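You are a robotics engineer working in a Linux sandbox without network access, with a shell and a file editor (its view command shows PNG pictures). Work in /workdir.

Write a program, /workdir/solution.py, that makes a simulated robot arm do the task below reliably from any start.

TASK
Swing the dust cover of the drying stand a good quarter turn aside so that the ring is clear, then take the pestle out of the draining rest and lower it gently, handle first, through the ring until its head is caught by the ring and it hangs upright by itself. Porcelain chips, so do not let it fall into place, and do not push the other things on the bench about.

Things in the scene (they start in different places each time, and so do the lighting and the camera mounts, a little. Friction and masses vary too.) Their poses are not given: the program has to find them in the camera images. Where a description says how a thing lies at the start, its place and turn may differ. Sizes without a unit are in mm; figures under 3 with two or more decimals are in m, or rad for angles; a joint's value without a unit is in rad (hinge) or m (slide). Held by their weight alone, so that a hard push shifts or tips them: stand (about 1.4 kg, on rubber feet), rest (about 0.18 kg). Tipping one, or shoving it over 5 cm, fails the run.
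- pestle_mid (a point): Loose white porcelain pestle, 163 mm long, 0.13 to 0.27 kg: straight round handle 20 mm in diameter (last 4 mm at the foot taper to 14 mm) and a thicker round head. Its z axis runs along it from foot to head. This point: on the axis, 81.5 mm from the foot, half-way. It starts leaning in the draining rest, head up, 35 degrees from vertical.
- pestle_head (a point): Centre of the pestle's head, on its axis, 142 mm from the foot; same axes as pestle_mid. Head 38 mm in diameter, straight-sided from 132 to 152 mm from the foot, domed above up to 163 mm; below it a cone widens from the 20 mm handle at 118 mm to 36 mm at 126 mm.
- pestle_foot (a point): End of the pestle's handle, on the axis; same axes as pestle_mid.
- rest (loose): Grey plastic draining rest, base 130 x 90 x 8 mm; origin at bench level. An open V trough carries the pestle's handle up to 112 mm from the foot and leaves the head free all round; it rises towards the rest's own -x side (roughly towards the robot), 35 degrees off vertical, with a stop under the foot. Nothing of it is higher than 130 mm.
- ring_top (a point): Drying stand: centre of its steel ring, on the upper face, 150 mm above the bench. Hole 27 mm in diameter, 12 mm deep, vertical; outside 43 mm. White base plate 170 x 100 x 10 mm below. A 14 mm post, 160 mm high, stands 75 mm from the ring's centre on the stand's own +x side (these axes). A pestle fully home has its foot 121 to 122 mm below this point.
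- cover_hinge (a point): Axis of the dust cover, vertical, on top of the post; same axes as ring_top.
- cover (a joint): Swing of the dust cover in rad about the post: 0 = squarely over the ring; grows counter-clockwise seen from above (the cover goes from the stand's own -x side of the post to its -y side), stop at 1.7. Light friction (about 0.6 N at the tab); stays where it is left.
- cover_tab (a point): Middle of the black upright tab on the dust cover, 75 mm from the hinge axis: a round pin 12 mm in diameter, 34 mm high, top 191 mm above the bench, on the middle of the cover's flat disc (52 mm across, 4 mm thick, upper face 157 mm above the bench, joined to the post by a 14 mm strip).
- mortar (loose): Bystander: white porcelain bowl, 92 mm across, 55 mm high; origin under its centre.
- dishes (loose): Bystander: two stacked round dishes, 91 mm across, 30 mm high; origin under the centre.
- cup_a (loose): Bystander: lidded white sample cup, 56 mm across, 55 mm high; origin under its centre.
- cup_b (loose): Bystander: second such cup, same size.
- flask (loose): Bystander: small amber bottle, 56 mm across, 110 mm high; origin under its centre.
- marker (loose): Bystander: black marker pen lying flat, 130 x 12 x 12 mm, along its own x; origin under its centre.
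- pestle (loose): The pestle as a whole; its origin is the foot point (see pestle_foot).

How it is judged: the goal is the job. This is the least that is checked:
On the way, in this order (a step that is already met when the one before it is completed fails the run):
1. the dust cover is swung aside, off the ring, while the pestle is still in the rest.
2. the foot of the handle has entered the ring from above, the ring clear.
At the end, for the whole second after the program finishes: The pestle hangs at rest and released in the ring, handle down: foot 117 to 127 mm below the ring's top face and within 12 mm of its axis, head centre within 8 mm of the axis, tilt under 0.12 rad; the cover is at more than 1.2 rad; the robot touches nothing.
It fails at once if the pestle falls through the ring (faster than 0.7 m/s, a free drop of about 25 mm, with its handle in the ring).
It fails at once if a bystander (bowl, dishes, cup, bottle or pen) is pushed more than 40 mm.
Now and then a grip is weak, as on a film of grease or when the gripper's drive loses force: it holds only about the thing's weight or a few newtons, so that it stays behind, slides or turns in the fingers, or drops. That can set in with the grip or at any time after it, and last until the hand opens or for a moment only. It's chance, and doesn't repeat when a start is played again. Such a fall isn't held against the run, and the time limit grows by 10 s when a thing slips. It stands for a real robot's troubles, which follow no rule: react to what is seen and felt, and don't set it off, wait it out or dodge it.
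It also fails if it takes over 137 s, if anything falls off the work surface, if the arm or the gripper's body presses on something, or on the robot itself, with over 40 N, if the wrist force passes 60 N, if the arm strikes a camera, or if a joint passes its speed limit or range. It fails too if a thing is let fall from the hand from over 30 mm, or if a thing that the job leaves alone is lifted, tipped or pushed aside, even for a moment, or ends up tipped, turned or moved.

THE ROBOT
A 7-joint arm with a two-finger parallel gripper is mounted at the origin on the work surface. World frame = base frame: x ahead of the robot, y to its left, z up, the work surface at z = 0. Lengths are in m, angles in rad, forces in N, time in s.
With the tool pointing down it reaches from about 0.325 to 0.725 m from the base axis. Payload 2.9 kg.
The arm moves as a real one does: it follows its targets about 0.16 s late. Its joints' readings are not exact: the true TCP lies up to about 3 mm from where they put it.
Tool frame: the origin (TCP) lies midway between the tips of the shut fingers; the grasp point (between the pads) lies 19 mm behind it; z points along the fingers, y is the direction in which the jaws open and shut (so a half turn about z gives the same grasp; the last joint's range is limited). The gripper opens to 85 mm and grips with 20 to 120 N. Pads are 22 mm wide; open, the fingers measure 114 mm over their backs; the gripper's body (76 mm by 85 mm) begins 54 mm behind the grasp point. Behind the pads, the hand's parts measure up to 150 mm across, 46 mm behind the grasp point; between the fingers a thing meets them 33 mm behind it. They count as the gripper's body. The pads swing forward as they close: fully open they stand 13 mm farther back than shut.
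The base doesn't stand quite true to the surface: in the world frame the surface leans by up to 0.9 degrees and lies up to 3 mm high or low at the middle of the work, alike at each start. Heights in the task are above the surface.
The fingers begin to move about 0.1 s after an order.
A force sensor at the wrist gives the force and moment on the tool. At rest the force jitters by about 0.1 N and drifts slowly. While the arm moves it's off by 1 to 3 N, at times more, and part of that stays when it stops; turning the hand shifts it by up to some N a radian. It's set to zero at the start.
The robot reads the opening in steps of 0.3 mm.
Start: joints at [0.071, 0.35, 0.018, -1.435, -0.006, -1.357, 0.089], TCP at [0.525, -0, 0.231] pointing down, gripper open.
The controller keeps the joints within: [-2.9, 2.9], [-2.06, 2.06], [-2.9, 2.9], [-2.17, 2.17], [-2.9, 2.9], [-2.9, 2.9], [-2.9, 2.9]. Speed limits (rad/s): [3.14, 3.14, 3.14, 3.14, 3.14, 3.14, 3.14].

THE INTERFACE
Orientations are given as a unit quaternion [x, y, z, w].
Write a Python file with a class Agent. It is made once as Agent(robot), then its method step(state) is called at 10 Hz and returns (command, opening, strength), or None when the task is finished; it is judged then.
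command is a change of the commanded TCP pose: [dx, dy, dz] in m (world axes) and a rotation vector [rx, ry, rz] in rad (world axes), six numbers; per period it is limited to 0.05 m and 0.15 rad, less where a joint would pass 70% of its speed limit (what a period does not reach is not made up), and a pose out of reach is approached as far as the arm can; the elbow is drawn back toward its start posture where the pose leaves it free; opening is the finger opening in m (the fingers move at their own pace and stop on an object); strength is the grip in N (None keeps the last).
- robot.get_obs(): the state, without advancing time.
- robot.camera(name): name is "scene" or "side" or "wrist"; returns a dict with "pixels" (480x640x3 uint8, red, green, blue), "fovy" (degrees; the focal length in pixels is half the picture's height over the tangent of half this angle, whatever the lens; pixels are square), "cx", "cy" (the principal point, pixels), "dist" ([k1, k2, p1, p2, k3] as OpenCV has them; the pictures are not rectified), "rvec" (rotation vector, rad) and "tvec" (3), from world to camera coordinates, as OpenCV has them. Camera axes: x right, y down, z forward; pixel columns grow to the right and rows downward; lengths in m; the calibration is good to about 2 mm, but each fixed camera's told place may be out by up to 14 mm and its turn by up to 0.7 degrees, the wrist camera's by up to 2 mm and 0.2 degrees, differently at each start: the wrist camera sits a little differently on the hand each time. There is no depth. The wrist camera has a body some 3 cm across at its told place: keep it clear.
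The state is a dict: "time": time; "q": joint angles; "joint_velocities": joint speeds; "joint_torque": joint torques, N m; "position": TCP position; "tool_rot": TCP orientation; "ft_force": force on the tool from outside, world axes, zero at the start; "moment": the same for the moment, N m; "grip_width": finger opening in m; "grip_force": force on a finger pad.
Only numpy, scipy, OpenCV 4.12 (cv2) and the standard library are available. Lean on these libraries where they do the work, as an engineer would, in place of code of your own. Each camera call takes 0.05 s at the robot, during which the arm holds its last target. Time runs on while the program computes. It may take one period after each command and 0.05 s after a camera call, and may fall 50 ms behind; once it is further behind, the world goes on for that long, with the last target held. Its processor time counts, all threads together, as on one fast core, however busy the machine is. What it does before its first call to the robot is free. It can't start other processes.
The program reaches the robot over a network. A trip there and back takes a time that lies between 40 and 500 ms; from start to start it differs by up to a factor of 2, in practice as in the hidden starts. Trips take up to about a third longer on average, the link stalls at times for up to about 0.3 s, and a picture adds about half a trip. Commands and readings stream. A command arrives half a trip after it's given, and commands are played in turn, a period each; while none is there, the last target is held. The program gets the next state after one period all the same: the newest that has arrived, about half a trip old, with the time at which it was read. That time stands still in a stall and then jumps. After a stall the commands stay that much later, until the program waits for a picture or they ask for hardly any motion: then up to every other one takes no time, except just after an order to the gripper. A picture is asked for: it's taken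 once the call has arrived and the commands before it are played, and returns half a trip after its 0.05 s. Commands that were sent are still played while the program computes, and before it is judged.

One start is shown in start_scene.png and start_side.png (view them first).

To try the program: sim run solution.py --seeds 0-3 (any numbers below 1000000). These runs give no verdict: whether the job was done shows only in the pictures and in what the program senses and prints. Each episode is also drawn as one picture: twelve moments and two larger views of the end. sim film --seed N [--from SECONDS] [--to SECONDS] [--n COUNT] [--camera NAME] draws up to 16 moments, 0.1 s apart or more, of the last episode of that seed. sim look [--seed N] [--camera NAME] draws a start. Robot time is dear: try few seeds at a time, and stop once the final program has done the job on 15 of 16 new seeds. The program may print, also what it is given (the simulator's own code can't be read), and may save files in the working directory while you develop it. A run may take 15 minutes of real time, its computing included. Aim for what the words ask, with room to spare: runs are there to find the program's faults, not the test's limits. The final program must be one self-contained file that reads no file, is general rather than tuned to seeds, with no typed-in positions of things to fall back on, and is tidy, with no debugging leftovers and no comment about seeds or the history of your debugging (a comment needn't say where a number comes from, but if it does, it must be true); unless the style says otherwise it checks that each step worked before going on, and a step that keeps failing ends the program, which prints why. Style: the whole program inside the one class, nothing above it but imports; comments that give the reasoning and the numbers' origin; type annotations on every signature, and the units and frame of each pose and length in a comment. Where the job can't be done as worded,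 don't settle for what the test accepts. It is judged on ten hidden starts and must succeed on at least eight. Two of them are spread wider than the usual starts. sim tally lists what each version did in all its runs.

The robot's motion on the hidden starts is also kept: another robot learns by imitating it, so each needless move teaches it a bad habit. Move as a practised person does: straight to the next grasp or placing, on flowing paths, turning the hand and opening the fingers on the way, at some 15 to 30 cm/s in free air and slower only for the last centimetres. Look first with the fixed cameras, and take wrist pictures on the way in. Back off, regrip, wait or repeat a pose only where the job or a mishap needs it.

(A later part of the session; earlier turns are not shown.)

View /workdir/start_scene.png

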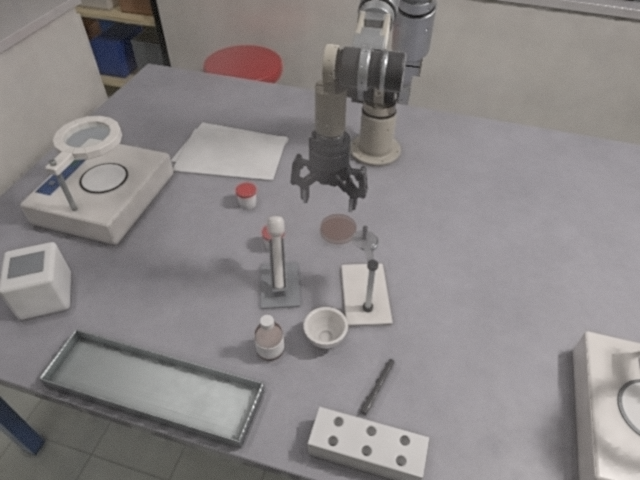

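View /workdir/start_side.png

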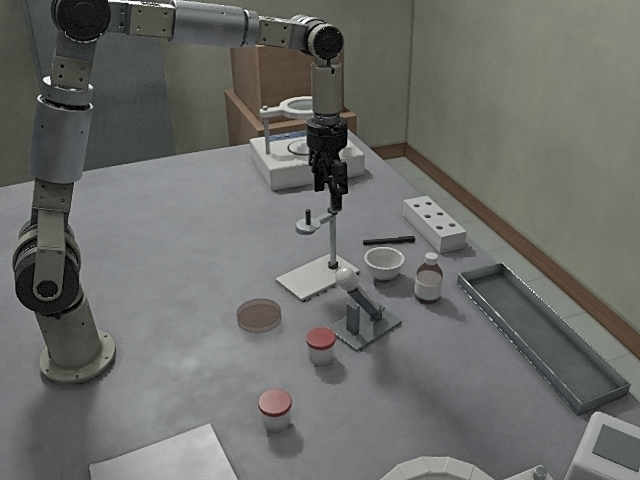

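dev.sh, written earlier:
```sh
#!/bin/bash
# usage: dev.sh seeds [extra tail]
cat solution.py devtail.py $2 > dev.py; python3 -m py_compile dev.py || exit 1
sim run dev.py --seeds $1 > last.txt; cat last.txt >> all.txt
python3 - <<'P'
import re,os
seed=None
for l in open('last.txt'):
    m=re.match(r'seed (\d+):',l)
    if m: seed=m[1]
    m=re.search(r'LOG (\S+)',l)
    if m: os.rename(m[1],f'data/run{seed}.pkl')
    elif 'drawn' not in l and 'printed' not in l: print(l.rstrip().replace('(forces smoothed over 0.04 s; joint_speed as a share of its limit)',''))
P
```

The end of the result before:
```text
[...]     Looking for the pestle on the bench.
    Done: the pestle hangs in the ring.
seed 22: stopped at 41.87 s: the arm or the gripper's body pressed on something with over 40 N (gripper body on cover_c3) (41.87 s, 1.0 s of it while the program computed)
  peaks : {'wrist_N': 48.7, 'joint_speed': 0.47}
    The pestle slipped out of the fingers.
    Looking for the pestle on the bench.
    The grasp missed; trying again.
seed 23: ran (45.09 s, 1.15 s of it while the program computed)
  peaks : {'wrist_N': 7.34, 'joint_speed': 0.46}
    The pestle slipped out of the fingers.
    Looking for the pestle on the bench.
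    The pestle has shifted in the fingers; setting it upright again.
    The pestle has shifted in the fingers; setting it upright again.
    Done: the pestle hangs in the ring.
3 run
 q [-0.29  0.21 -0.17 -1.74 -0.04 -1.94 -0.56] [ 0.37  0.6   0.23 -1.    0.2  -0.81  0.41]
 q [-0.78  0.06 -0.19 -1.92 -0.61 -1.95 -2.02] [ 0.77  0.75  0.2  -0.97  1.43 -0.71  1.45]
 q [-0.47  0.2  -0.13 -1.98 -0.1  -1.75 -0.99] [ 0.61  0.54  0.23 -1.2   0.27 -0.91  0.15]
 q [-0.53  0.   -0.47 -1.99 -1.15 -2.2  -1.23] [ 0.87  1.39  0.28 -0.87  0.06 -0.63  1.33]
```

```bash
cd /workdir && cat -n solution.py
```

```bash
cd /workdir && cat dev.sh; cat show.py; cat injB.py; cat devtail.py 2>/dev/null; ls
```

```text
     1	from typing import Any, Generator, Sequence
     2	
     3	import cv2
     4	import numpy as np
     5	from scipy.interpolate import BSpline
     6	from scipy.ndimage import maximum_filter
     7	from scipy.spatial.transform import Rotation
     8	
     9	
    10	class Agent:
    11	    """Swings the dust cover aside and hangs the pestle in the ring of the drying stand.
    12	
    13	    Things are found by matching the outlines of simple solid models to the edges in a picture:
    14	    roughly in the fixed cameras, then finely in the wrist camera on the way in. The job is one
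    15	    generator that yields a command per period; a step that keeps failing raises RuntimeError.
    16	    A match runs from 0 (chance) to 1. Right fits of things in full view were seen to score about
    17	    0.5 to 0.9, and of half hidden ones 0.4 or more; the thresholds on matches lie at or below that.
    18	
    19	    Units are m, rad, N and s, except that models are typed in mm. A pose is [x, y, z, yaw, roll,
    20	    pitch] (intrinsic Z-X-Y angles), in the world frame unless its comment says otherwise. A thing's
    21	    pose has a seventh number, the cover's swing, which only the stand uses. The frames are:
    22	      hand:   the tool frame turned half round its x: origin at the TCP, z towards the wrist, jaws
    23	              along y, camera on the +x side. All its angles are 0 when it points straight down.
    24	      stand:  origin at ring_top, x towards the post, z up.
    25	      pestle: origin at the head's centre, z from foot to head. Leaning, its pitch is negative.
    26	    """
    27	
    28	    Part = tuple[np.ndarray, int, float, bool]  # convex corners (m, own frame), shade, weight, swings
    29	    View = dict[str, Any]
    30	    Motion = Generator[np.ndarray, None, None]
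    31	    Attempt = Generator[np.ndarray, None, bool]
    32	
    33	    # From the task's description.
    34	    PERIOD = 0.1                                 # s
    35	    START = np.array([.525, 0, .231, 0, 0, 0])   # commanded hand pose at the start, world
    36	    HINGE = np.array([0.075, 0, 0])              # m, stand frame; the tab is as far from it as the ring
    37	    RING_HEIGHT = 0.150                          # m above the bench
    38	    FOOT = 0.142                                 # m from the head's centre to the foot
    39	    SEATED = 0.0205                              # m from the ring's top up to the hanging head's centre
    40	    REST_LEAN = np.radians(35)                   # rad from vertical
    41	    BENCH_LEAN = np.radians(86)                  # rad, lying on head (19 mm radius) and handle (10 mm)
    42	
    43	    # Measured in pictures, and fitted to joint readings.
    44	    REST_HEIGHT = 0.144                          # m from the bench up to the head's centre in the rest
    45	    SHOULDER = np.array([0, 0, 0.228])           # m, world
    46	    WRIST = 0.313                                # m from the TCP back to the wrist's centre
    47	
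    48	    CRUISE = 0.27       # m/s in free air
    49	    TURN_RATE = 1.1     # rad/s, well inside the 1.5 rad/s that a command allows
    50	    RAMP = 7            # periods; the arm was seen to sway with a 0.7 s period, which such a ramp cancels
    51	    COVER_OPEN = 1.62   # rad: a good quarter turn, with the tab still 6 mm short of its stop
    52	    COVER_ASIDE = 1.5   # rad; the least that is accepted, allowing for the error of the picture
    53	    HOVER = 0.025       # m from the ring's top up to the foot, more than the head can slide in the pads
    54	    CARRY = 0.060       # m, the same in transit: 19 mm over the tab
    55	    WIDE = 0.062        # m of opening: 12 mm to spare on each side of the head
    56	    SHUT = 0.033        # m, just under the head, so emptied fingers cannot shut and butt on top of it
    57	    EMPTY = 0.035       # m; a narrower reading means that the head has left the pads
    58	    GRIP_SIGMA = (.003, .002, .003, .02, .02, .03, 1)  # m and rad: leeway of a fit in the hand frame
    59	
    60	    def __init__(self, robot: Any) -> None:
    61	        self.robot = robot
    62	        cv2.setNumThreads(1)
    63	        self.build_models()
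    64	        self.state: dict[str, Any] = {}
    65	        self.target = self.START.copy()   # commanded hand pose, world
    66	        self.opening = 0.030              # m: 9 mm to spare on each side of the tab
    67	        self.strength = 25.0              # N
    68	        self.holding = False
    69	        self.stand = np.zeros(7)          # pose, world
    70	        self.pestle = np.zeros(7)         # pose, world, where it was last seen lying or leaning
    71	        self.rest = np.zeros(7)           # pose, world, that the pestle has in the rest
    72	        self.in_hand = np.zeros(7)        # pestle's pose, hand frame
    73	        self.mount = np.eye(4)            # hand frame to wrist camera frame, m
    74	        self.lifts: list[float] = []      # N, world z: the force on the tool in every period so far
    75	        self.first_views: list[Agent.View] = []
    76	        self.script = self.job()
    77	
    78	    def step(self, state: dict[str, Any]) -> tuple[np.ndarray, float, float] | None:
    79	        self.state = state
    80	        self.lifts.append(state['ft_force'][2])
    81	        try:
    82	            return next(self.script), self.opening, self.strength
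    83	        except StopIteration:
    84	            print('Done: the pestle hangs in the ring.')
    85	        except RuntimeError as reason:
    86	            print(f'Stopped: {reason}.')
    87	        return None
    88	
    89	    # ---------------------------------------------------------------- the job
    90	
    91	    def job(self) -> Motion:
    92	        """Cover first, then the pestle, which is fetched again from wherever a slip leaves it."""
    93	        self.first_views = [self.picture(name) for name in ('scene', 'side')]
    94	        yaws = np.radians(np.arange(-90, 91, 10))  # both things face roughly towards the robot
    95	        self.stand, stand_match = self.survey(
    96	            self.stand_model, np.array([0, 0, self.RING_HEIGHT, 0, 0, 0, 0.15]), yaws, self.first_views)
    97	        self.pestle, rest_match = self.survey(
    98	            self.rest_model, np.array([0, 0, self.REST_HEIGHT, 0, 0, -self.REST_LEAN, 0]), yaws, self.first_views)
    99	        if min(stand_match, rest_match) < 0.35:
   100	            raise RuntimeError('the fixed cameras do not show both the stand and the pestle')
   101	        self.rest = self.pestle
   102	        yield from self.open_cover()
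   103	
   104	        for _ in range(6):
   105	            if not (yield from self.look_at_pestle()):
   106	                yield from self.search_bench()
   107	            elif (yield from self.grasp()):
   108	                lowered = (yield from self.carry()) and (yield from self.lower())
   109	                where = self.measured()  # hand pose, world, at which the pestle was set down or lost
   110	                self.holding, self.opening = False, self.WIDE
   111	                if lowered or np.linalg.norm(where[:2] - self.stand[:2]) < 0.04:
   112	                    if (yield from self.leave_hanging()):
   113	                        return
   114	                    yield from self.search_bench()
   115	                elif np.linalg.norm(where[:2] - self.pestle[:2]) > 0.06:
   116	                    yield from self.search_bench()
   117	                # Otherwise it was lost on lifting, and is looked for first where it came from.
   118	        raise RuntimeError('the pestle is still not in the ring after six tries')
   119	
   120	    def open_cover(self) -> Motion:
   121	        """Leads the tab round between loosely set pads.
   122	
   123	        Some 4 N sideways at the tab would tip the stand (14 N of weight, 50 mm half width, 175 mm
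   124	        up), so the tab is not clamped: it stays free to slide along the pads, to or from the hinge.
   125	        """
   126	        skew = 0.45  # rad by which the hand leads the cover at first and trails it at last, to turn less
   127	        for _ in range(3):
   128	            above = self.at_tab(self.stand[6], 0.075, skew)
   129	            yield from self.travel([self.raised(above, 0.02), above])
   130	            view = yield from self.look()
   131	            # The fixed cameras' errors (14 mm, 0.7 degrees) and the bench's lean set the size of the search.
   132	            if not self.measure_cover(view, self.shifts(0.032, 0.008, 0.004), (.01, .01, .01, .1, .015, .015, .1)):
   133	                continue
   134	            if self.stand[6] > self.COVER_ASIDE:
   135	                break
   136	
   137	            # The tips run 11 mm above the disc. The tab trails the hand by its play, 4.5 mm of 75.
   138	            swings = np.linspace(self.stand[6], self.COVER_OPEN + 0.06, 9)
   139	            arc = [self.at_tab(a, 0.018, s) for a, s in zip(swings, np.linspace(skew, -skew, 9))]
   140	            self.opening = 0.018
   141	            yield from self.move([self.raised(arc[0], 0.035), self.raised(arc[0], 0.01), *arc], 0.14)
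   142	            yield from self.hold(2)  # the arm is 0.16 s behind its target
   143	            view = yield from self.look()
   144	            seen = self.measure_cover(view, self.shifts(0.004, 0.002, 0.002), (.003, .003, .003, .02, .003, .003, .1))
   145	            if seen and self.stand[6] > self.COVER_ASIDE:
   146	                break
   147	            self.opening = 0.030
   148	            yield from self.move([self.raised(self.target, 0.06)], limit=np.inf)
   149	        else:
   150	            raise RuntimeError('the dust cover could not be swung aside')
   151	        self.opening = self.WIDE
   152	
   153	    def look_at_pestle(self) -> Attempt:
   154	        """Brings the hand to 70 mm before the grasp and measures the pestle from there."""
   155	        lying = self.lying()
   156	        # A fallen pestle is first looked at from above everything on the bench.
   157	        near = self.target[2] < self.stand[2] and np.linalg.norm(self.pestle[:2] - self.target[:2]) < 0.06
   158	        distances = (0.23, 0.07) if lying and not near else (0.07,)  # m from the grasp
   159	        for distance in distances:
   160	            pose = self.backed(self.plan_grasp()[0], distance)
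   161	            if distance == distances[0] and np.linalg.norm(pose[:2] - self.target[:2]) > 0.1:
   162	                # The hand leaves upwards, towards 60 mm above the tab, the highest thing about.
   163	                rise = max(self.stand[2] + 0.1 - self.target[2], 0)
   164	                yield from self.travel([self.raised(self.target, rise), self.backed(pose, 0.04), pose])
   165	            else:
   166	                yield from self.travel([pose], 0.15)
   167	            view = yield from self.look()
   168	            turns = np.arange(-0.48, 0.49, 0.06) if lying else np.arange(-0.24, 0.25, 0.06)
   169	            guesses = [self.pestle + (0, 0, 0, turn, 0, 0, 0) for turn in turns]
   170	            sigma = (.01, .01, .01, .1, 1e-4, .1 if lying else .02, 1)
   171	            # The rest helps to find the pestle, but its shadows would bend the final fit.
   172	            found, _ = self.locate(self.pestle_model if lying else self.rest_model, guesses,
   173	                                   self.shifts(0.036, 0.008, 0.004), sigma, [view])
   174	            found, match = self.fit(self.pestle_model, found, sigma, [view])
   175	            # A lying pestle's handle alone, or end for end, scores up to 0.6; nor can its head be in the bench.
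   176	            if match < (0.65 if lying else 0.5) or found[2] < self.stand[2] - self.RING_HEIGHT + 0.005:
   177	                return False
   178	            self.pestle = found
   179	            if not lying:
   180	                self.rest = found
   181	        return True
   182	
   183	    def grasp(self) -> Attempt:
   184	        """Takes the pestle by the straight part of its head, as all below that goes into the ring."""
   185	        pose, self.in_hand = self.plan_grasp()
   186	        # A light grip slips before the wrist is overloaded. A lying pestle has twice the leverage,
   187	        # and may have things close beside it, so the fingers go down to it narrowly and slowly.
   188	        self.strength, self.opening, speed = (50.0, 0.05, 0.04) if self.lying() else (25.0, self.WIDE, 0.15)
   189	        if (yield from self.move([self.backed(pose, 0.05), self.backed(pose, 0.035), pose], speed, 8.0)):
   190	            yield from self.hold(2)  # the arm is 0.16 s behind its target
   191	            self.opening = self.SHUT
   192	            yield from self.hold(3)
   193	            view = self.picture('wrist')  # taken as the fingers close, so it adds no stop
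   194	            for _ in range(6):
   195	                if self.state['grip_width'] < 0.040:
   196	                    break
   197	                yield from self.hold(1)
   198	            if self.EMPTY < self.state['grip_width'] < 0.040:
   199	                self.holding = True
   200	                self.mount = view['pose'] @ self.frame(self.measured())  # the arm has stood still meanwhile
   201	                if not self.lying():
   202	                    self.measure_grip(view)
   203	                return True
   204	        print('The grasp missed; trying again.')
   205	        self.opening = self.WIDE
   206	        yield from self.hold(2)
   207	        yield from self.move([self.backed(pose, 0.07)], limit=np.inf)
   208	        return False
   209	
   210	    def carry(self) -> Attempt:
   211	        """Lifts the pestle out and stands it upright on the way to the ring, in one arch."""
   212	        turn, _ = self.plan_turn(self.in_hand, self.target[3])
   213	        over = self.at_ring(turn, self.CARRY)
   214	        top = self.raised(self.target, over[2] - self.target[2])
   215	        # From the bench it must first rise past the other things.
   216	        lift = [self.raised(self.target, 0.12)] if self.lying() else []
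   217	        if (yield from self.move([*lift, top, over, self.at_ring(turn, self.HOVER)], 0.25)):
   218	            return True
   219	        if not self.lost():
   220	            raise RuntimeError('the pestle struck something on the way to the ring')
   221	        print('The pestle slipped out of the fingers.')
   222	        return False
   223	
   224	    def lower(self) -> Attempt:
   225	        """Threads the handle through the ring and sets the head down. False if the grip is lost."""
   226	        home = self.SEATED - self.FOOT  # m, height of the hanging foot over the ring's top
   227	        doubtful = self.lying()  # the grip taken on the bench has the foot outside the wrist picture
   228	        for _ in range(5):
   229	            # Ring and pestle are measured in the same picture, so the camera's errors cancel.
< truncated lines 230-611 >
...stand = found
   612	        return match > 0.5
   613	
   614	    def measure_grip(self, view: View) -> bool:
   615	        """Updates the pestle's pose in the hand from a wrist picture. False if it is not made out."""
   616	        views = [{**view, 'matrix': view['matrix'] @ np.linalg.inv(view['pose']) @ self.mount}]
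   617	        held, held_match = self.fit(self.pestle_model, self.in_hand, self.GRIP_SIGMA, views, (4, 3, 2))
   618	        moved, moved_match = self.find_in_hand(views)
   619	        if max(held_match, moved_match) < 0.35:
   620	            return False
   621	        self.in_hand = moved if moved_match > held_match + 0.05 else held
   622	        return True
   623	
   624	    def sits_as(self, before: np.ndarray) -> bool:
   625	        """Whether the pestle is within 4 mm and 0.035 rad (5 mm at the foot) of a pose in the hand frame."""
   626	        x, _, z, _, _, pitch, _ = self.in_hand - before
   627	        return bool(np.hypot(x, z) < 0.004 and abs(pitch) < 0.035)
   628	
   629	    def measure_from_afar(self) -> bool:
   630	        """Updates the pestle's pose in the hand from the fixed cameras. False if it is not made out.
   631	
   632	        Each camera is first set right by where it sees the stand, which the foot is just above.
   633	        """
   634	        views = []
   635	        for name in ('scene', 'side'):
   636	            view = self.picture(name)
   637	            found, match = self.locate(self.stand_model, [self.stand], self.shifts(0.04, 0, 0.004),
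   638	                                       (.01, .01, .003, .02, .005, .005, .02), [view], (4, 3, 2))
   639	            if match > 0.35:
   640	                error = self.frame(found) @ np.linalg.inv(self.frame(self.stand))
   641	                views.append({**view, 'matrix': view['matrix'] @ error @ self.frame(self.measured())})
   642	        found, match = self.find_in_hand(views) if views else (self.in_hand, 0.0)
   643	        if match > 0.25:
   644	            self.in_hand = found
   645	        return match > 0.25
   646	
   647	    def find_in_hand(self, views: Sequence[View]) -> tuple[np.ndarray, float]:
   648	        """Pose (hand frame, as are the views) and match of a pestle that may have slid and pitched in the pads."""
   649	        guesses = [self.grip_pose(pitch) for pitch in self.in_hand[5] + np.arange(-0.81, 0.82, 0.03)]
   650	        slides = self.box(np.arange(-12, 13, 2), (0,), np.arange(-22, 7, 2))
   651	        return self.locate(self.pestle_model, guesses, slides, self.GRIP_SIGMA, views, (5, 3, 2, 2))
   652	
   653	    def measure_ring(self, view: View) -> None:
   654	        """Updates the stand's pose from what the held pestle leaves of it in the picture."""
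   655	        to_image = view['matrix'] @ np.linalg.inv(view['pose']) @ self.mount @ self.frame(self.in_hand)
   656	        for corners, *_ in self.pestle_model:
   657	            cv2.fillConvexPoly(view['free'], cv2.convexHull(self.project(to_image, corners).astype(np.int32)), 0)
   658	        view['free'] = cv2.erode(view['free'], np.ones((7, 7), np.uint8))
   659	        found, match = self.locate(self.stand_model, [self.stand], self.shifts(0.008, 0, 0.002),
   660	                                   (.002, .002, .001, .01, .003, .003, .05), [view], (5, 3, 2, 2))
   661	        if match > 0.25:
   662	            self.stand = found
   663	        if self.stand[6] < 1.3:
   664	            raise RuntimeError('the dust cover has been knocked back')
   665	
   666	    def survey(self, model: Sequence[Part], template: np.ndarray, yaws: np.ndarray,
   667	               views: Sequence[View], nearest: float = 0.22) -> tuple[np.ndarray, float]:
   668	        """Pose (world) and match of a thing from `nearest` m ahead outwards, at the template's height and tilt.
   669	
   670	        The two fixed cameras may disagree by 40 mm, so each is fitted on its own, near a place that
   671	        both favour, and the results are averaged.
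   672	        """
   673	        xs, ys = np.arange(nearest, 0.76, 0.0125), np.arange(-0.52, 0.53, 0.0125)  # m, world
   674	        grid = np.stack(np.meshgrid(xs, ys, template[2:3], indexing='ij'), -1)[:, :, 0]
   675	        scores = np.zeros((2, len(yaws), len(xs), len(ys)), np.float32)
   676	        for score, view in zip(scores, views):
   677	            field = cv2.GaussianBlur(view['field'], (0, 0), 2.0)
   678	            # One outline serves a third of the bench, over which the line of sight changes little.
   679	            for columns in np.array_split(np.arange(len(ys)), 3):
   680	                places = grid[:, columns].reshape(-1, 3)
   681	                middle = places.mean(axis=0)
   682	                for layer, yaw in zip(score, yaws):
   683	                    layer[:, columns] = self.match(model, np.r_[middle, yaw, template[4:]], places - middle,
   684	                                                   view['matrix'], field, 8).reshape(len(xs), -1)
   685	        total = scores[0] + maximum_filter(scores[1], (3, 7, 7))
   686	        best = (template, -1.0)
   687	        for _ in range(4):
   688	            k, i, j = np.unravel_index(total.argmax(), total.shape)
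   689	            near = np.zeros(total.shape, bool)
   690	            near[max(k - 1, 0):k + 2, max(i - 3, 0):i + 4, max(j - 3, 0):j + 4] = True
   691	            total[near] = -1
   692	            fits = []
   693	            for score, view in zip(scores, views):
   694	                k, i, j = np.unravel_index(np.where(near, score, -1).argmax(), total.shape)
   695	                fits.append(self.fit(model, np.r_[grid[i, j], yaws[k], template[4:]],
   696	                                     (.02, .02, .001, .2, .002, .002, .1), [view], (5, 3, 2)))
   697	            poses, matches = zip(*fits)
   698	            if np.mean(matches) > best[1]:
   699	                best = (np.average(poses, axis=0, weights=np.maximum(matches, 0.01) ** 2), float(np.mean(matches)))
   700	        return best
   701	
   702	    @staticmethod
   703	    def shifts(across: float, up: float, step: float) -> np.ndarray:
   704	        """Offsets (m, world): a grid of `step` out to `across`, on the levels 0 and plus or minus `up`."""
   705	        steps = np.arange(-across, across + 1e-6, step)
   706	        return np.stack(np.meshgrid(steps, steps, np.unique([-up, 0, up])), -1).reshape(-1, 3)
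   707	
   708	    def locate(self, model: Sequence[Part], guesses: Sequence[np.ndarray], shifts: np.ndarray,
   709	               sigma: Sequence[float], views: Sequence[View],
   710	               reaches: Sequence[int] = (8, 5, 3, 2, 2)) -> tuple[np.ndarray, float]:
   711	        """Best pose and match from a row of guessed poses, each tried at every shift (m, in their frame).
   712	
   713	        Blurred edges can make one round part pass for another, so the three best peaks along the
   714	        row are all fitted (see fit for sigma and reaches), and the sharp edges decide.
   715	        """
   716	        scores = np.zeros((len(guesses), len(shifts)))
   717	        for view in views:
   718	            field = cv2.GaussianBlur(view['field'], (0, 0), 3 * view['scale'])
   719	            scores += [self.match(model, guess, shifts, view['matrix'], field, 10 * view['scale']) for guess in guesses]
   720	        best = scores.max(axis=1)
   721	        peaks = [i for i in np.argsort(-best) if best[i] == best[max(i - 2, 0):i + 3].max()][:3]
   722	        fits = [self.fit(model, guesses[i] + np.r_[shifts[scores[i].argmax()], 0, 0, 0, 0], sigma, views, reaches)
   723	                for i in peaks]
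   724	        return fits[np.argmax([match for _, match in fits])]
   725	
   726	    def match(self, model: Sequence[Part], pose: np.ndarray, shifts: np.ndarray, matrix: np.ndarray,
   727	              field: np.ndarray, gap: float) -> np.ndarray:
   728	        """For each shift (m) of the pose, how well the outline lies on edges: 1 is perfect, 0 is chance."""
   729	        points, _, normals, (shade, weight, _) = self.outline(model, pose, matrix, gap)
   730	        nx, ny = normals.T
   731	        wanted = np.c_[nx * nx - ny * ny, 2 * nx * ny, -shade * nx, -shade * ny] * (weight / (1 + abs(shade)))[:, None]
   732	        to_image = matrix @ self.frame(pose)
   733	        base = (points @ to_image[:, :3].T + to_image[:, 3]).T.astype(np.float32)
   734	        u, v, w = base[:, None] + (matrix[:, :3] @ shifts.T).astype(np.float32)[..., None]
   735	        seen = cv2.remap(field, u / w, v / w, cv2.INTER_NEAREST)
   736	        return seen.reshape(len(shifts), -1) @ wanted.ravel().astype(np.float32) / weight.sum()
   737	
   738	    def fit(self, model: Sequence[Part], guess: np.ndarray, sigma: Sequence[float], views: Sequence[View],
   739	            reaches: Sequence[int] = (8, 5, 3, 2, 2)) -> tuple[np.ndarray, float]:
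   740	        """Pulls the outline onto the edges within each reach (pixels) in turn; gives pose and match.
   741	
   742	        sigma (m and rad) says how far each of the pose's numbers may be from the guess.
   743	        """
   744	        pose, prior = guess.copy(), np.array(sigma, float) ** -2
   745	        for reach in reaches:
   746	            slope, offset, trust = map(np.concatenate, zip(*(self.pulls(model, pose, view, reach) for view in views)))
   747	            change = np.zeros(7)
   748	            for _ in range(6):  # Cauchy weights let go of shadows and of what the fingers hide
   749	                weighted = slope.T * (trust / (1 + ((offset - slope @ change) / (reach / 4)) ** 2))
   750	                change = np.linalg.solve(weighted @ slope + np.diag(prior), weighted @ offset + prior * (guess - pose))
   751	            pose += change
   752	        matches = [self.match(model, pose, np.zeros((1, 3)), view['matrix'], view['field'], 4) for view in views]
   753	        return pose, float(np.mean(matches))
   754	
   755	    def pulls(self, model: Sequence[Part], pose: np.ndarray, view: View,
   756	              reach: int) -> tuple[np.ndarray, np.ndarray, np.ndarray]:
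   757	        """For each outline point: its outward motion (pixels) per unit of the pose, its edge's offset, its trust."""
   758	        points, pixels, normals, (shade, weight, swings) = self.outline(model, pose, view['matrix'], 4)
   759	        offset, trust = self.find_edges(view, pixels, normals, shade, reach)
   760	        nudge = 1e-5
   761	        moved = [self.project(view['matrix'] @ frame, points) for frame in self.frame(pose[:6] + nudge * np.eye(6))]
   762	        moved.append(self.project(view['matrix'] @ self.frame(pose),
   763	                                  np.where(swings[:, None], self.swung(points, nudge), points)))
   764	        return ((np.array(moved) - pixels) * normals).sum(axis=2).T / nudge, offset, trust * weight
   765	
   766	    @staticmethod
   767	    def find_edges(view: View, pixels: np.ndarray, normals: np.ndarray, shade: np.ndarray,
   768	                   reach: int) -> tuple[np.ndarray, np.ndarray]:
   769	        """Offset (pixels, outwards) from each outline point to its likeliest edge, and a trust of 0 to 1."""
   770	        steps = np.arange(-reach - 1, reach + 1.1, 0.5)
   771	        across = pixels[:, None] + steps[:, None] * normals[:, None]
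   772	        along = normals[:, None, ::-1] * (1, -1)  # averaging along the edge lifts a faint one out of the noise
   773	        profile = np.mean([cv2.remap(view['grey'], (across + side * along).astype(np.float32), None, cv2.INTER_LINEAR,
   774	                                     borderMode=cv2.BORDER_REPLICATE) for side in (-1.3, 0, 1.3)], axis=0)
   775	        drop = profile[:, :-2] - profile[:, 2:]
   776	        drop = np.where(shade[:, None] == 0, abs(drop), np.maximum(drop * shade[:, None], 0))
   777	        inner, peak, outer, steps = drop[:, :-2], drop[:, 1:-1], drop[:, 2:], steps[2:-2]
   778	        merit = ((peak >= inner) & (peak > outer)) * np.sqrt(peak) * np.exp(-0.5 * (steps / reach) ** 2)
   779	        best = np.arange(len(pixels)), merit.argmax(axis=1)
   780	        inner, peak, outer, found = inner[best], peak[best], outer[best], merit[best] > 0
   781	        offset = steps[best[1]] + 0.25 * (inner - outer) / np.minimum(inner - 2 * peak + outer, -1e-6)
   782	        free = cv2.remap(view['free'], pixels[:, None].astype(np.float32), None, cv2.INTER_NEAREST)[:, 0]
   783	        return found * offset, found * free * peak ** 2 / (peak ** 2 + 3.0 ** 2)
   784	
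   785	    def outline(self, model: Sequence[Part], pose: np.ndarray, matrix: np.ndarray,
   786	                gap: float) -> tuple[np.ndarray, np.ndarray, np.ndarray, np.ndarray]:
   787	        """Visible points every `gap` pixels round the parts' silhouettes.
   788	
   789	        Gives the points (m, the thing's frame), their pixels, their outward normals in the picture,
   790	        and three rows with their parts' shade, weight and whether they swing.
   791	        """
   792	        to_image = matrix @ self.frame(pose)
   793	        rows, in_front = [], []
   794	        for corners, shade, weight, swings in model:
   795	            if swings:
   796	                corners = self.swung(corners, pose[6])
   797	            uv = self.project(to_image, corners)
   798	            first = cv2.convexHull(uv.astype(np.float32), returnPoints=False)[:, 0]
   799	            second = np.roll(first, -1)
   800	            sides = uv[second] - uv[first]
   801	            lengths = np.hypot(*sides.T) + 1e-9
   802	            normals = sides[:, ::-1] * (1, -1) / lengths[:, None]
   803	            ends = np.cumsum(lengths)
   804	            stations = np.arange(gap / 2, ends[-1], gap)
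   805	            side = np.searchsorted(ends, stations)
   806	            share = ((ends[side] - stations) / lengths[side])[:, None]
   807	            points = corners[first[side]] * share + corners[second[side]] * (1 - share)
   808	            pixels = self.project(to_image, points)
   809	            visible = np.ones(len(points), bool)
   810	            for other_normals, other_levels in in_front:
   811	                visible &= (pixels @ other_normals.T - other_levels).max(axis=1) > 1.0
   812	            in_front.append((normals, (normals * uv[first]).sum(axis=1)))
   813	            traits = np.tile((shade, weight, swings), (len(points), 1))
   814	            rows.append(np.hstack([points, pixels, normals[side], traits])[visible])
   815	        table = np.vstack(rows)
   816	        return table[:, :3], table[:, 3:5], table[:, 5:7], table[:, 7:].T
   817	
   818	    @staticmethod
   819	    def project(matrix: np.ndarray, points: np.ndarray) -> np.ndarray:
   820	        """Pixels of points (m) under a 3 x 4 camera matrix."""
   821	        rays = points @ matrix[:, :3].T + matrix[:, 3]
   822	        return rays[:, :2] / rays[:, 2:]
```

```text
#!/bin/bash
# usage: dev.sh seeds [extra tail]
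cat solution.py devtail.py $2 > dev.py; python3 -m py_compile dev.py || exit 1
sim run dev.py --seeds $1 > last.txt; cat last.txt >> all.txt
python3 - <<'P'
import re,os
seed=None
for l in open('last.txt'):
    m=re.match(r'seed (\d+):',l)
    if m: seed=m[1]
    m=re.search(r'LOG (\S+)',l)
    if m: os.rename(m[1],f'data/run{seed}.pkl')
    elif 'drawn' not in l and 'printed' not in l: print(l.rstrip().replace('(forces smoothed over 0.04 s; joint_speed as a share of its limit)',''))
P
import sys,vis
from ut import *
from solution import Agent
A=Agent(None)
def draw(v,M,shape,x,size=480,pad=25):
    o=A.outline(shape,x,M,4)[1];lo=np.clip(o.min(0)-pad,0,[560,400]).astype(int);hi=np.clip(o.max(0)+pad,lo+80,[640,480]).astype(int)
    z=size/max(hi-lo)
    im=cv2.cvtColor(np.clip(cv2.resize(v['grey'][lo[1]:hi[1],lo[0]:hi[0]],None,fx=z,fy=z,interpolation=cv2.INTER_CUBIC),0,255).astype(np.uint8),cv2.COLOR_GRAY2BGR)
    for p in o: cv2.circle(im,tuple(np.round((p-lo+.5)*z-.5).astype(int).tolist()),1,(0,255,0),-1)
    c=np.zeros((size,size,3),np.uint8);im=im[:size,:size];c[:im.shape[0],:im.shape[1]]=im;return c
def fits(seed,pic=True,skip=0):
    L,P,F=load(f'data/run{seed}.pkl');ims=[]
    for who,name,i,M,x,q,g,t in F[skip:]:
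        print('%5.1f %-15s'%(t,who),'%.2f'%q,np.round(x[:3]*1e3,1),np.round(x[3:],3),'d',np.round((x-g)[:3]*1e3,1))
        if pic:
            im=draw(A.make_view(P[i][0]),M,getattr(A,name),x);cv2.putText(im,'%s %.2f'%(who,q),(5,20),0,.6,(0,255,255),1);ims.append(im)
    if pic: vis.mosaic(ims[:20],4)
def trace(seed,t0=0,t1=999):
    L,P,F=load(f'data/run{seed}.pkl')
    for st,p,op,n,c in L:
        if t0<=st['time']<=t1: print('%.2f %-28s'%(st['time'],n),np.round(p[:3]*1e3,1),np.round(p[3:],2),np.round((st['position']-p[:3])*1e3,1),np.round(st['ft_force'],1),'%.1f %.0f'%(st['grip_width']*1e3,st['grip_force']),'%.2f'%c if c>.03 else '')
def phases(seed):
    import itertools
    L,P,F=load(f'data/run{seed}.pkl');s=''
    for n,g in itertools.groupby(L,lambda l:l[3]):
        g=list(g);s+='%s %.1f(%d,%.0fN) '%(n,g[0][0]['time'],len(g),max(np.linalg.norm(l[0]['ft_force']) for l in g))
    Q=np.array([l[0]['q'] for l in L]);print(s,'\n q',np.round(Q.min(0),2),np.round(Q.max(0),2))
def summ(*seeds):
  for seed in seeds:
    L,P,F=load(f'data/run{seed}.pkl')
    def fm(n): return max([np.linalg.norm(l[0]['ft_force']) for l in L if l[3].startswith(n)] or [0])
    qs=' '.join('%.2f'%f[5] for f in F);st=[f for f in F if f[0]=='measure_ring'];oc=[f for f in F if f[0]=='open_cover']
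    s='%d %s | cov %.2f F %.0f %.0f %.0f %.0f'%(seed,qs,oc[-1][4][6],fm('open'),max(fm('grasp'),fm('carry')),fm('lower'),fm('leave'))
    td=[i for i,l in enumerate(L) if l[3]=='lower/touch_down/hold']
    if td:
        i=td[-1];j=i
        while L[j-1][3].startswith('lower/touch'): j-=1
        f0=np.mean([l[0]['ft_force'] for l in L[j-5:j]],0);f=L[i+3][0]['ft_force']-f0
        s+=' contact %+.1f'%((L[i][1][2]-L[j-1][1][2]+.0025)*1e3)+str(np.round(f,1))
        g=[f for f in F if f[0]=='measure_grip'];s+=' inh'+str(np.round((g[-1][4]-g[0][4])[[0,1,2,5]]*1e3))+' pitch %.2f'%g[0][4][5]
    Q=np.array([l[0]['q'] for l in L]);print(s,'q4 %.2f %.2f'%(Q[:,3].min(),Q[:,3].max()),'waits',sum('look/hold' in l[3] for l in L))
if __name__=='__main__':
    globals()[sys.argv[1]](*[eval(a) for a in sys.argv[2:]])

_Dev=Agent
class Agent(_Dev):
    n=0
    def step(s,state):
        r=super().step(state)
        if r is None: return r
        ph=s.L[-1][3]
        if s.n or ph.startswith(PHASE): s.n+=1
        if AT<=s.n<AT+DUR: r=(r[0],0.044,r[2])
        return r
PHASE='carry';AT=14;DUR=2


import pickle as _pk, os as _os, time as _t, inspect as _i
_Base = Agent
class Agent(_Base):
    def __init__(s, robot):
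        s.L=[];s.P=[];s.F=[]
        super().__init__(robot)
    def make_view(s, shot):
        s.P.append((shot,s.state,s.target.copy()));v=_Base.make_view(shot);v['id']=len(s.P)-1;return v
    def fit(s, model, guess, sigma, view, *a):
        x,q=super().fit(model,guess,sigma,view,*a)
        who=_i.currentframe().f_back.f_code.co_name
        if who!='survey':
            name=[n for n in ('stand_model','pestle_model','rest_model') if getattr(s,n) is model][0]
            for v in view: s.F.append((who,name,v['id'],v['matrix'],x,q,guess,s.state['time']))
        return x,q
    def survey(s,*a):
        x,q=super().survey(*a);s.F.append(('survey',[n for n in ('stand_model','pestle_model','rest_model') if getattr(s,n) is a[0]][0],a[3][0]['id'],a[3][0]['matrix'],x,q,x,s.state['time']));return x,q
    def step(s, state):
        t=_t.process_time()
        try: r=super().step(state)
        except Exception: s.dump();raise
        g=s.script;names=[]
        while g is not None and g.gi_frame is not None: names.append(g.gi_code.co_name);g=g.gi_yieldfrom
        s.L.append((state,s.target.copy(),s.opening,'/'.join(names[1:]),_t.process_time()-t))
        if r is None: s.dump()
        elif abs(state['ft_force']).max()>25: s.dump()
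        return r
    def dump(s):
        if not hasattr(s,'fn'): s.fn=f'/workdir/data/r_{int(_t.time())%100000}_{_os.getpid()}.pkl';print('LOG',s.fn)
        _pk.dump((s.L,s.P,s.F),open(s.fn,'wb'))
__pycache__
all.txt
data
dev.py
dev.sh
devtail.py
ed.py
final.txt
fk.py
inj.py
inj0.py
injA.py
injB.py
injC.py
injD.py
injE.py
keep.py
last.txt
m.png
m2.png
m_scene.png
m_side.png
m_wrist.png
per.py
pics
probe.py
probe2.py
probe3.py
show.py
solution.py
start_scene.png
start_side.png
t1.py
t2.py
t3.py
t4.py
t5.py
t6.py
t7.py
t8.py
ut.py
v1.py
vis.py
```

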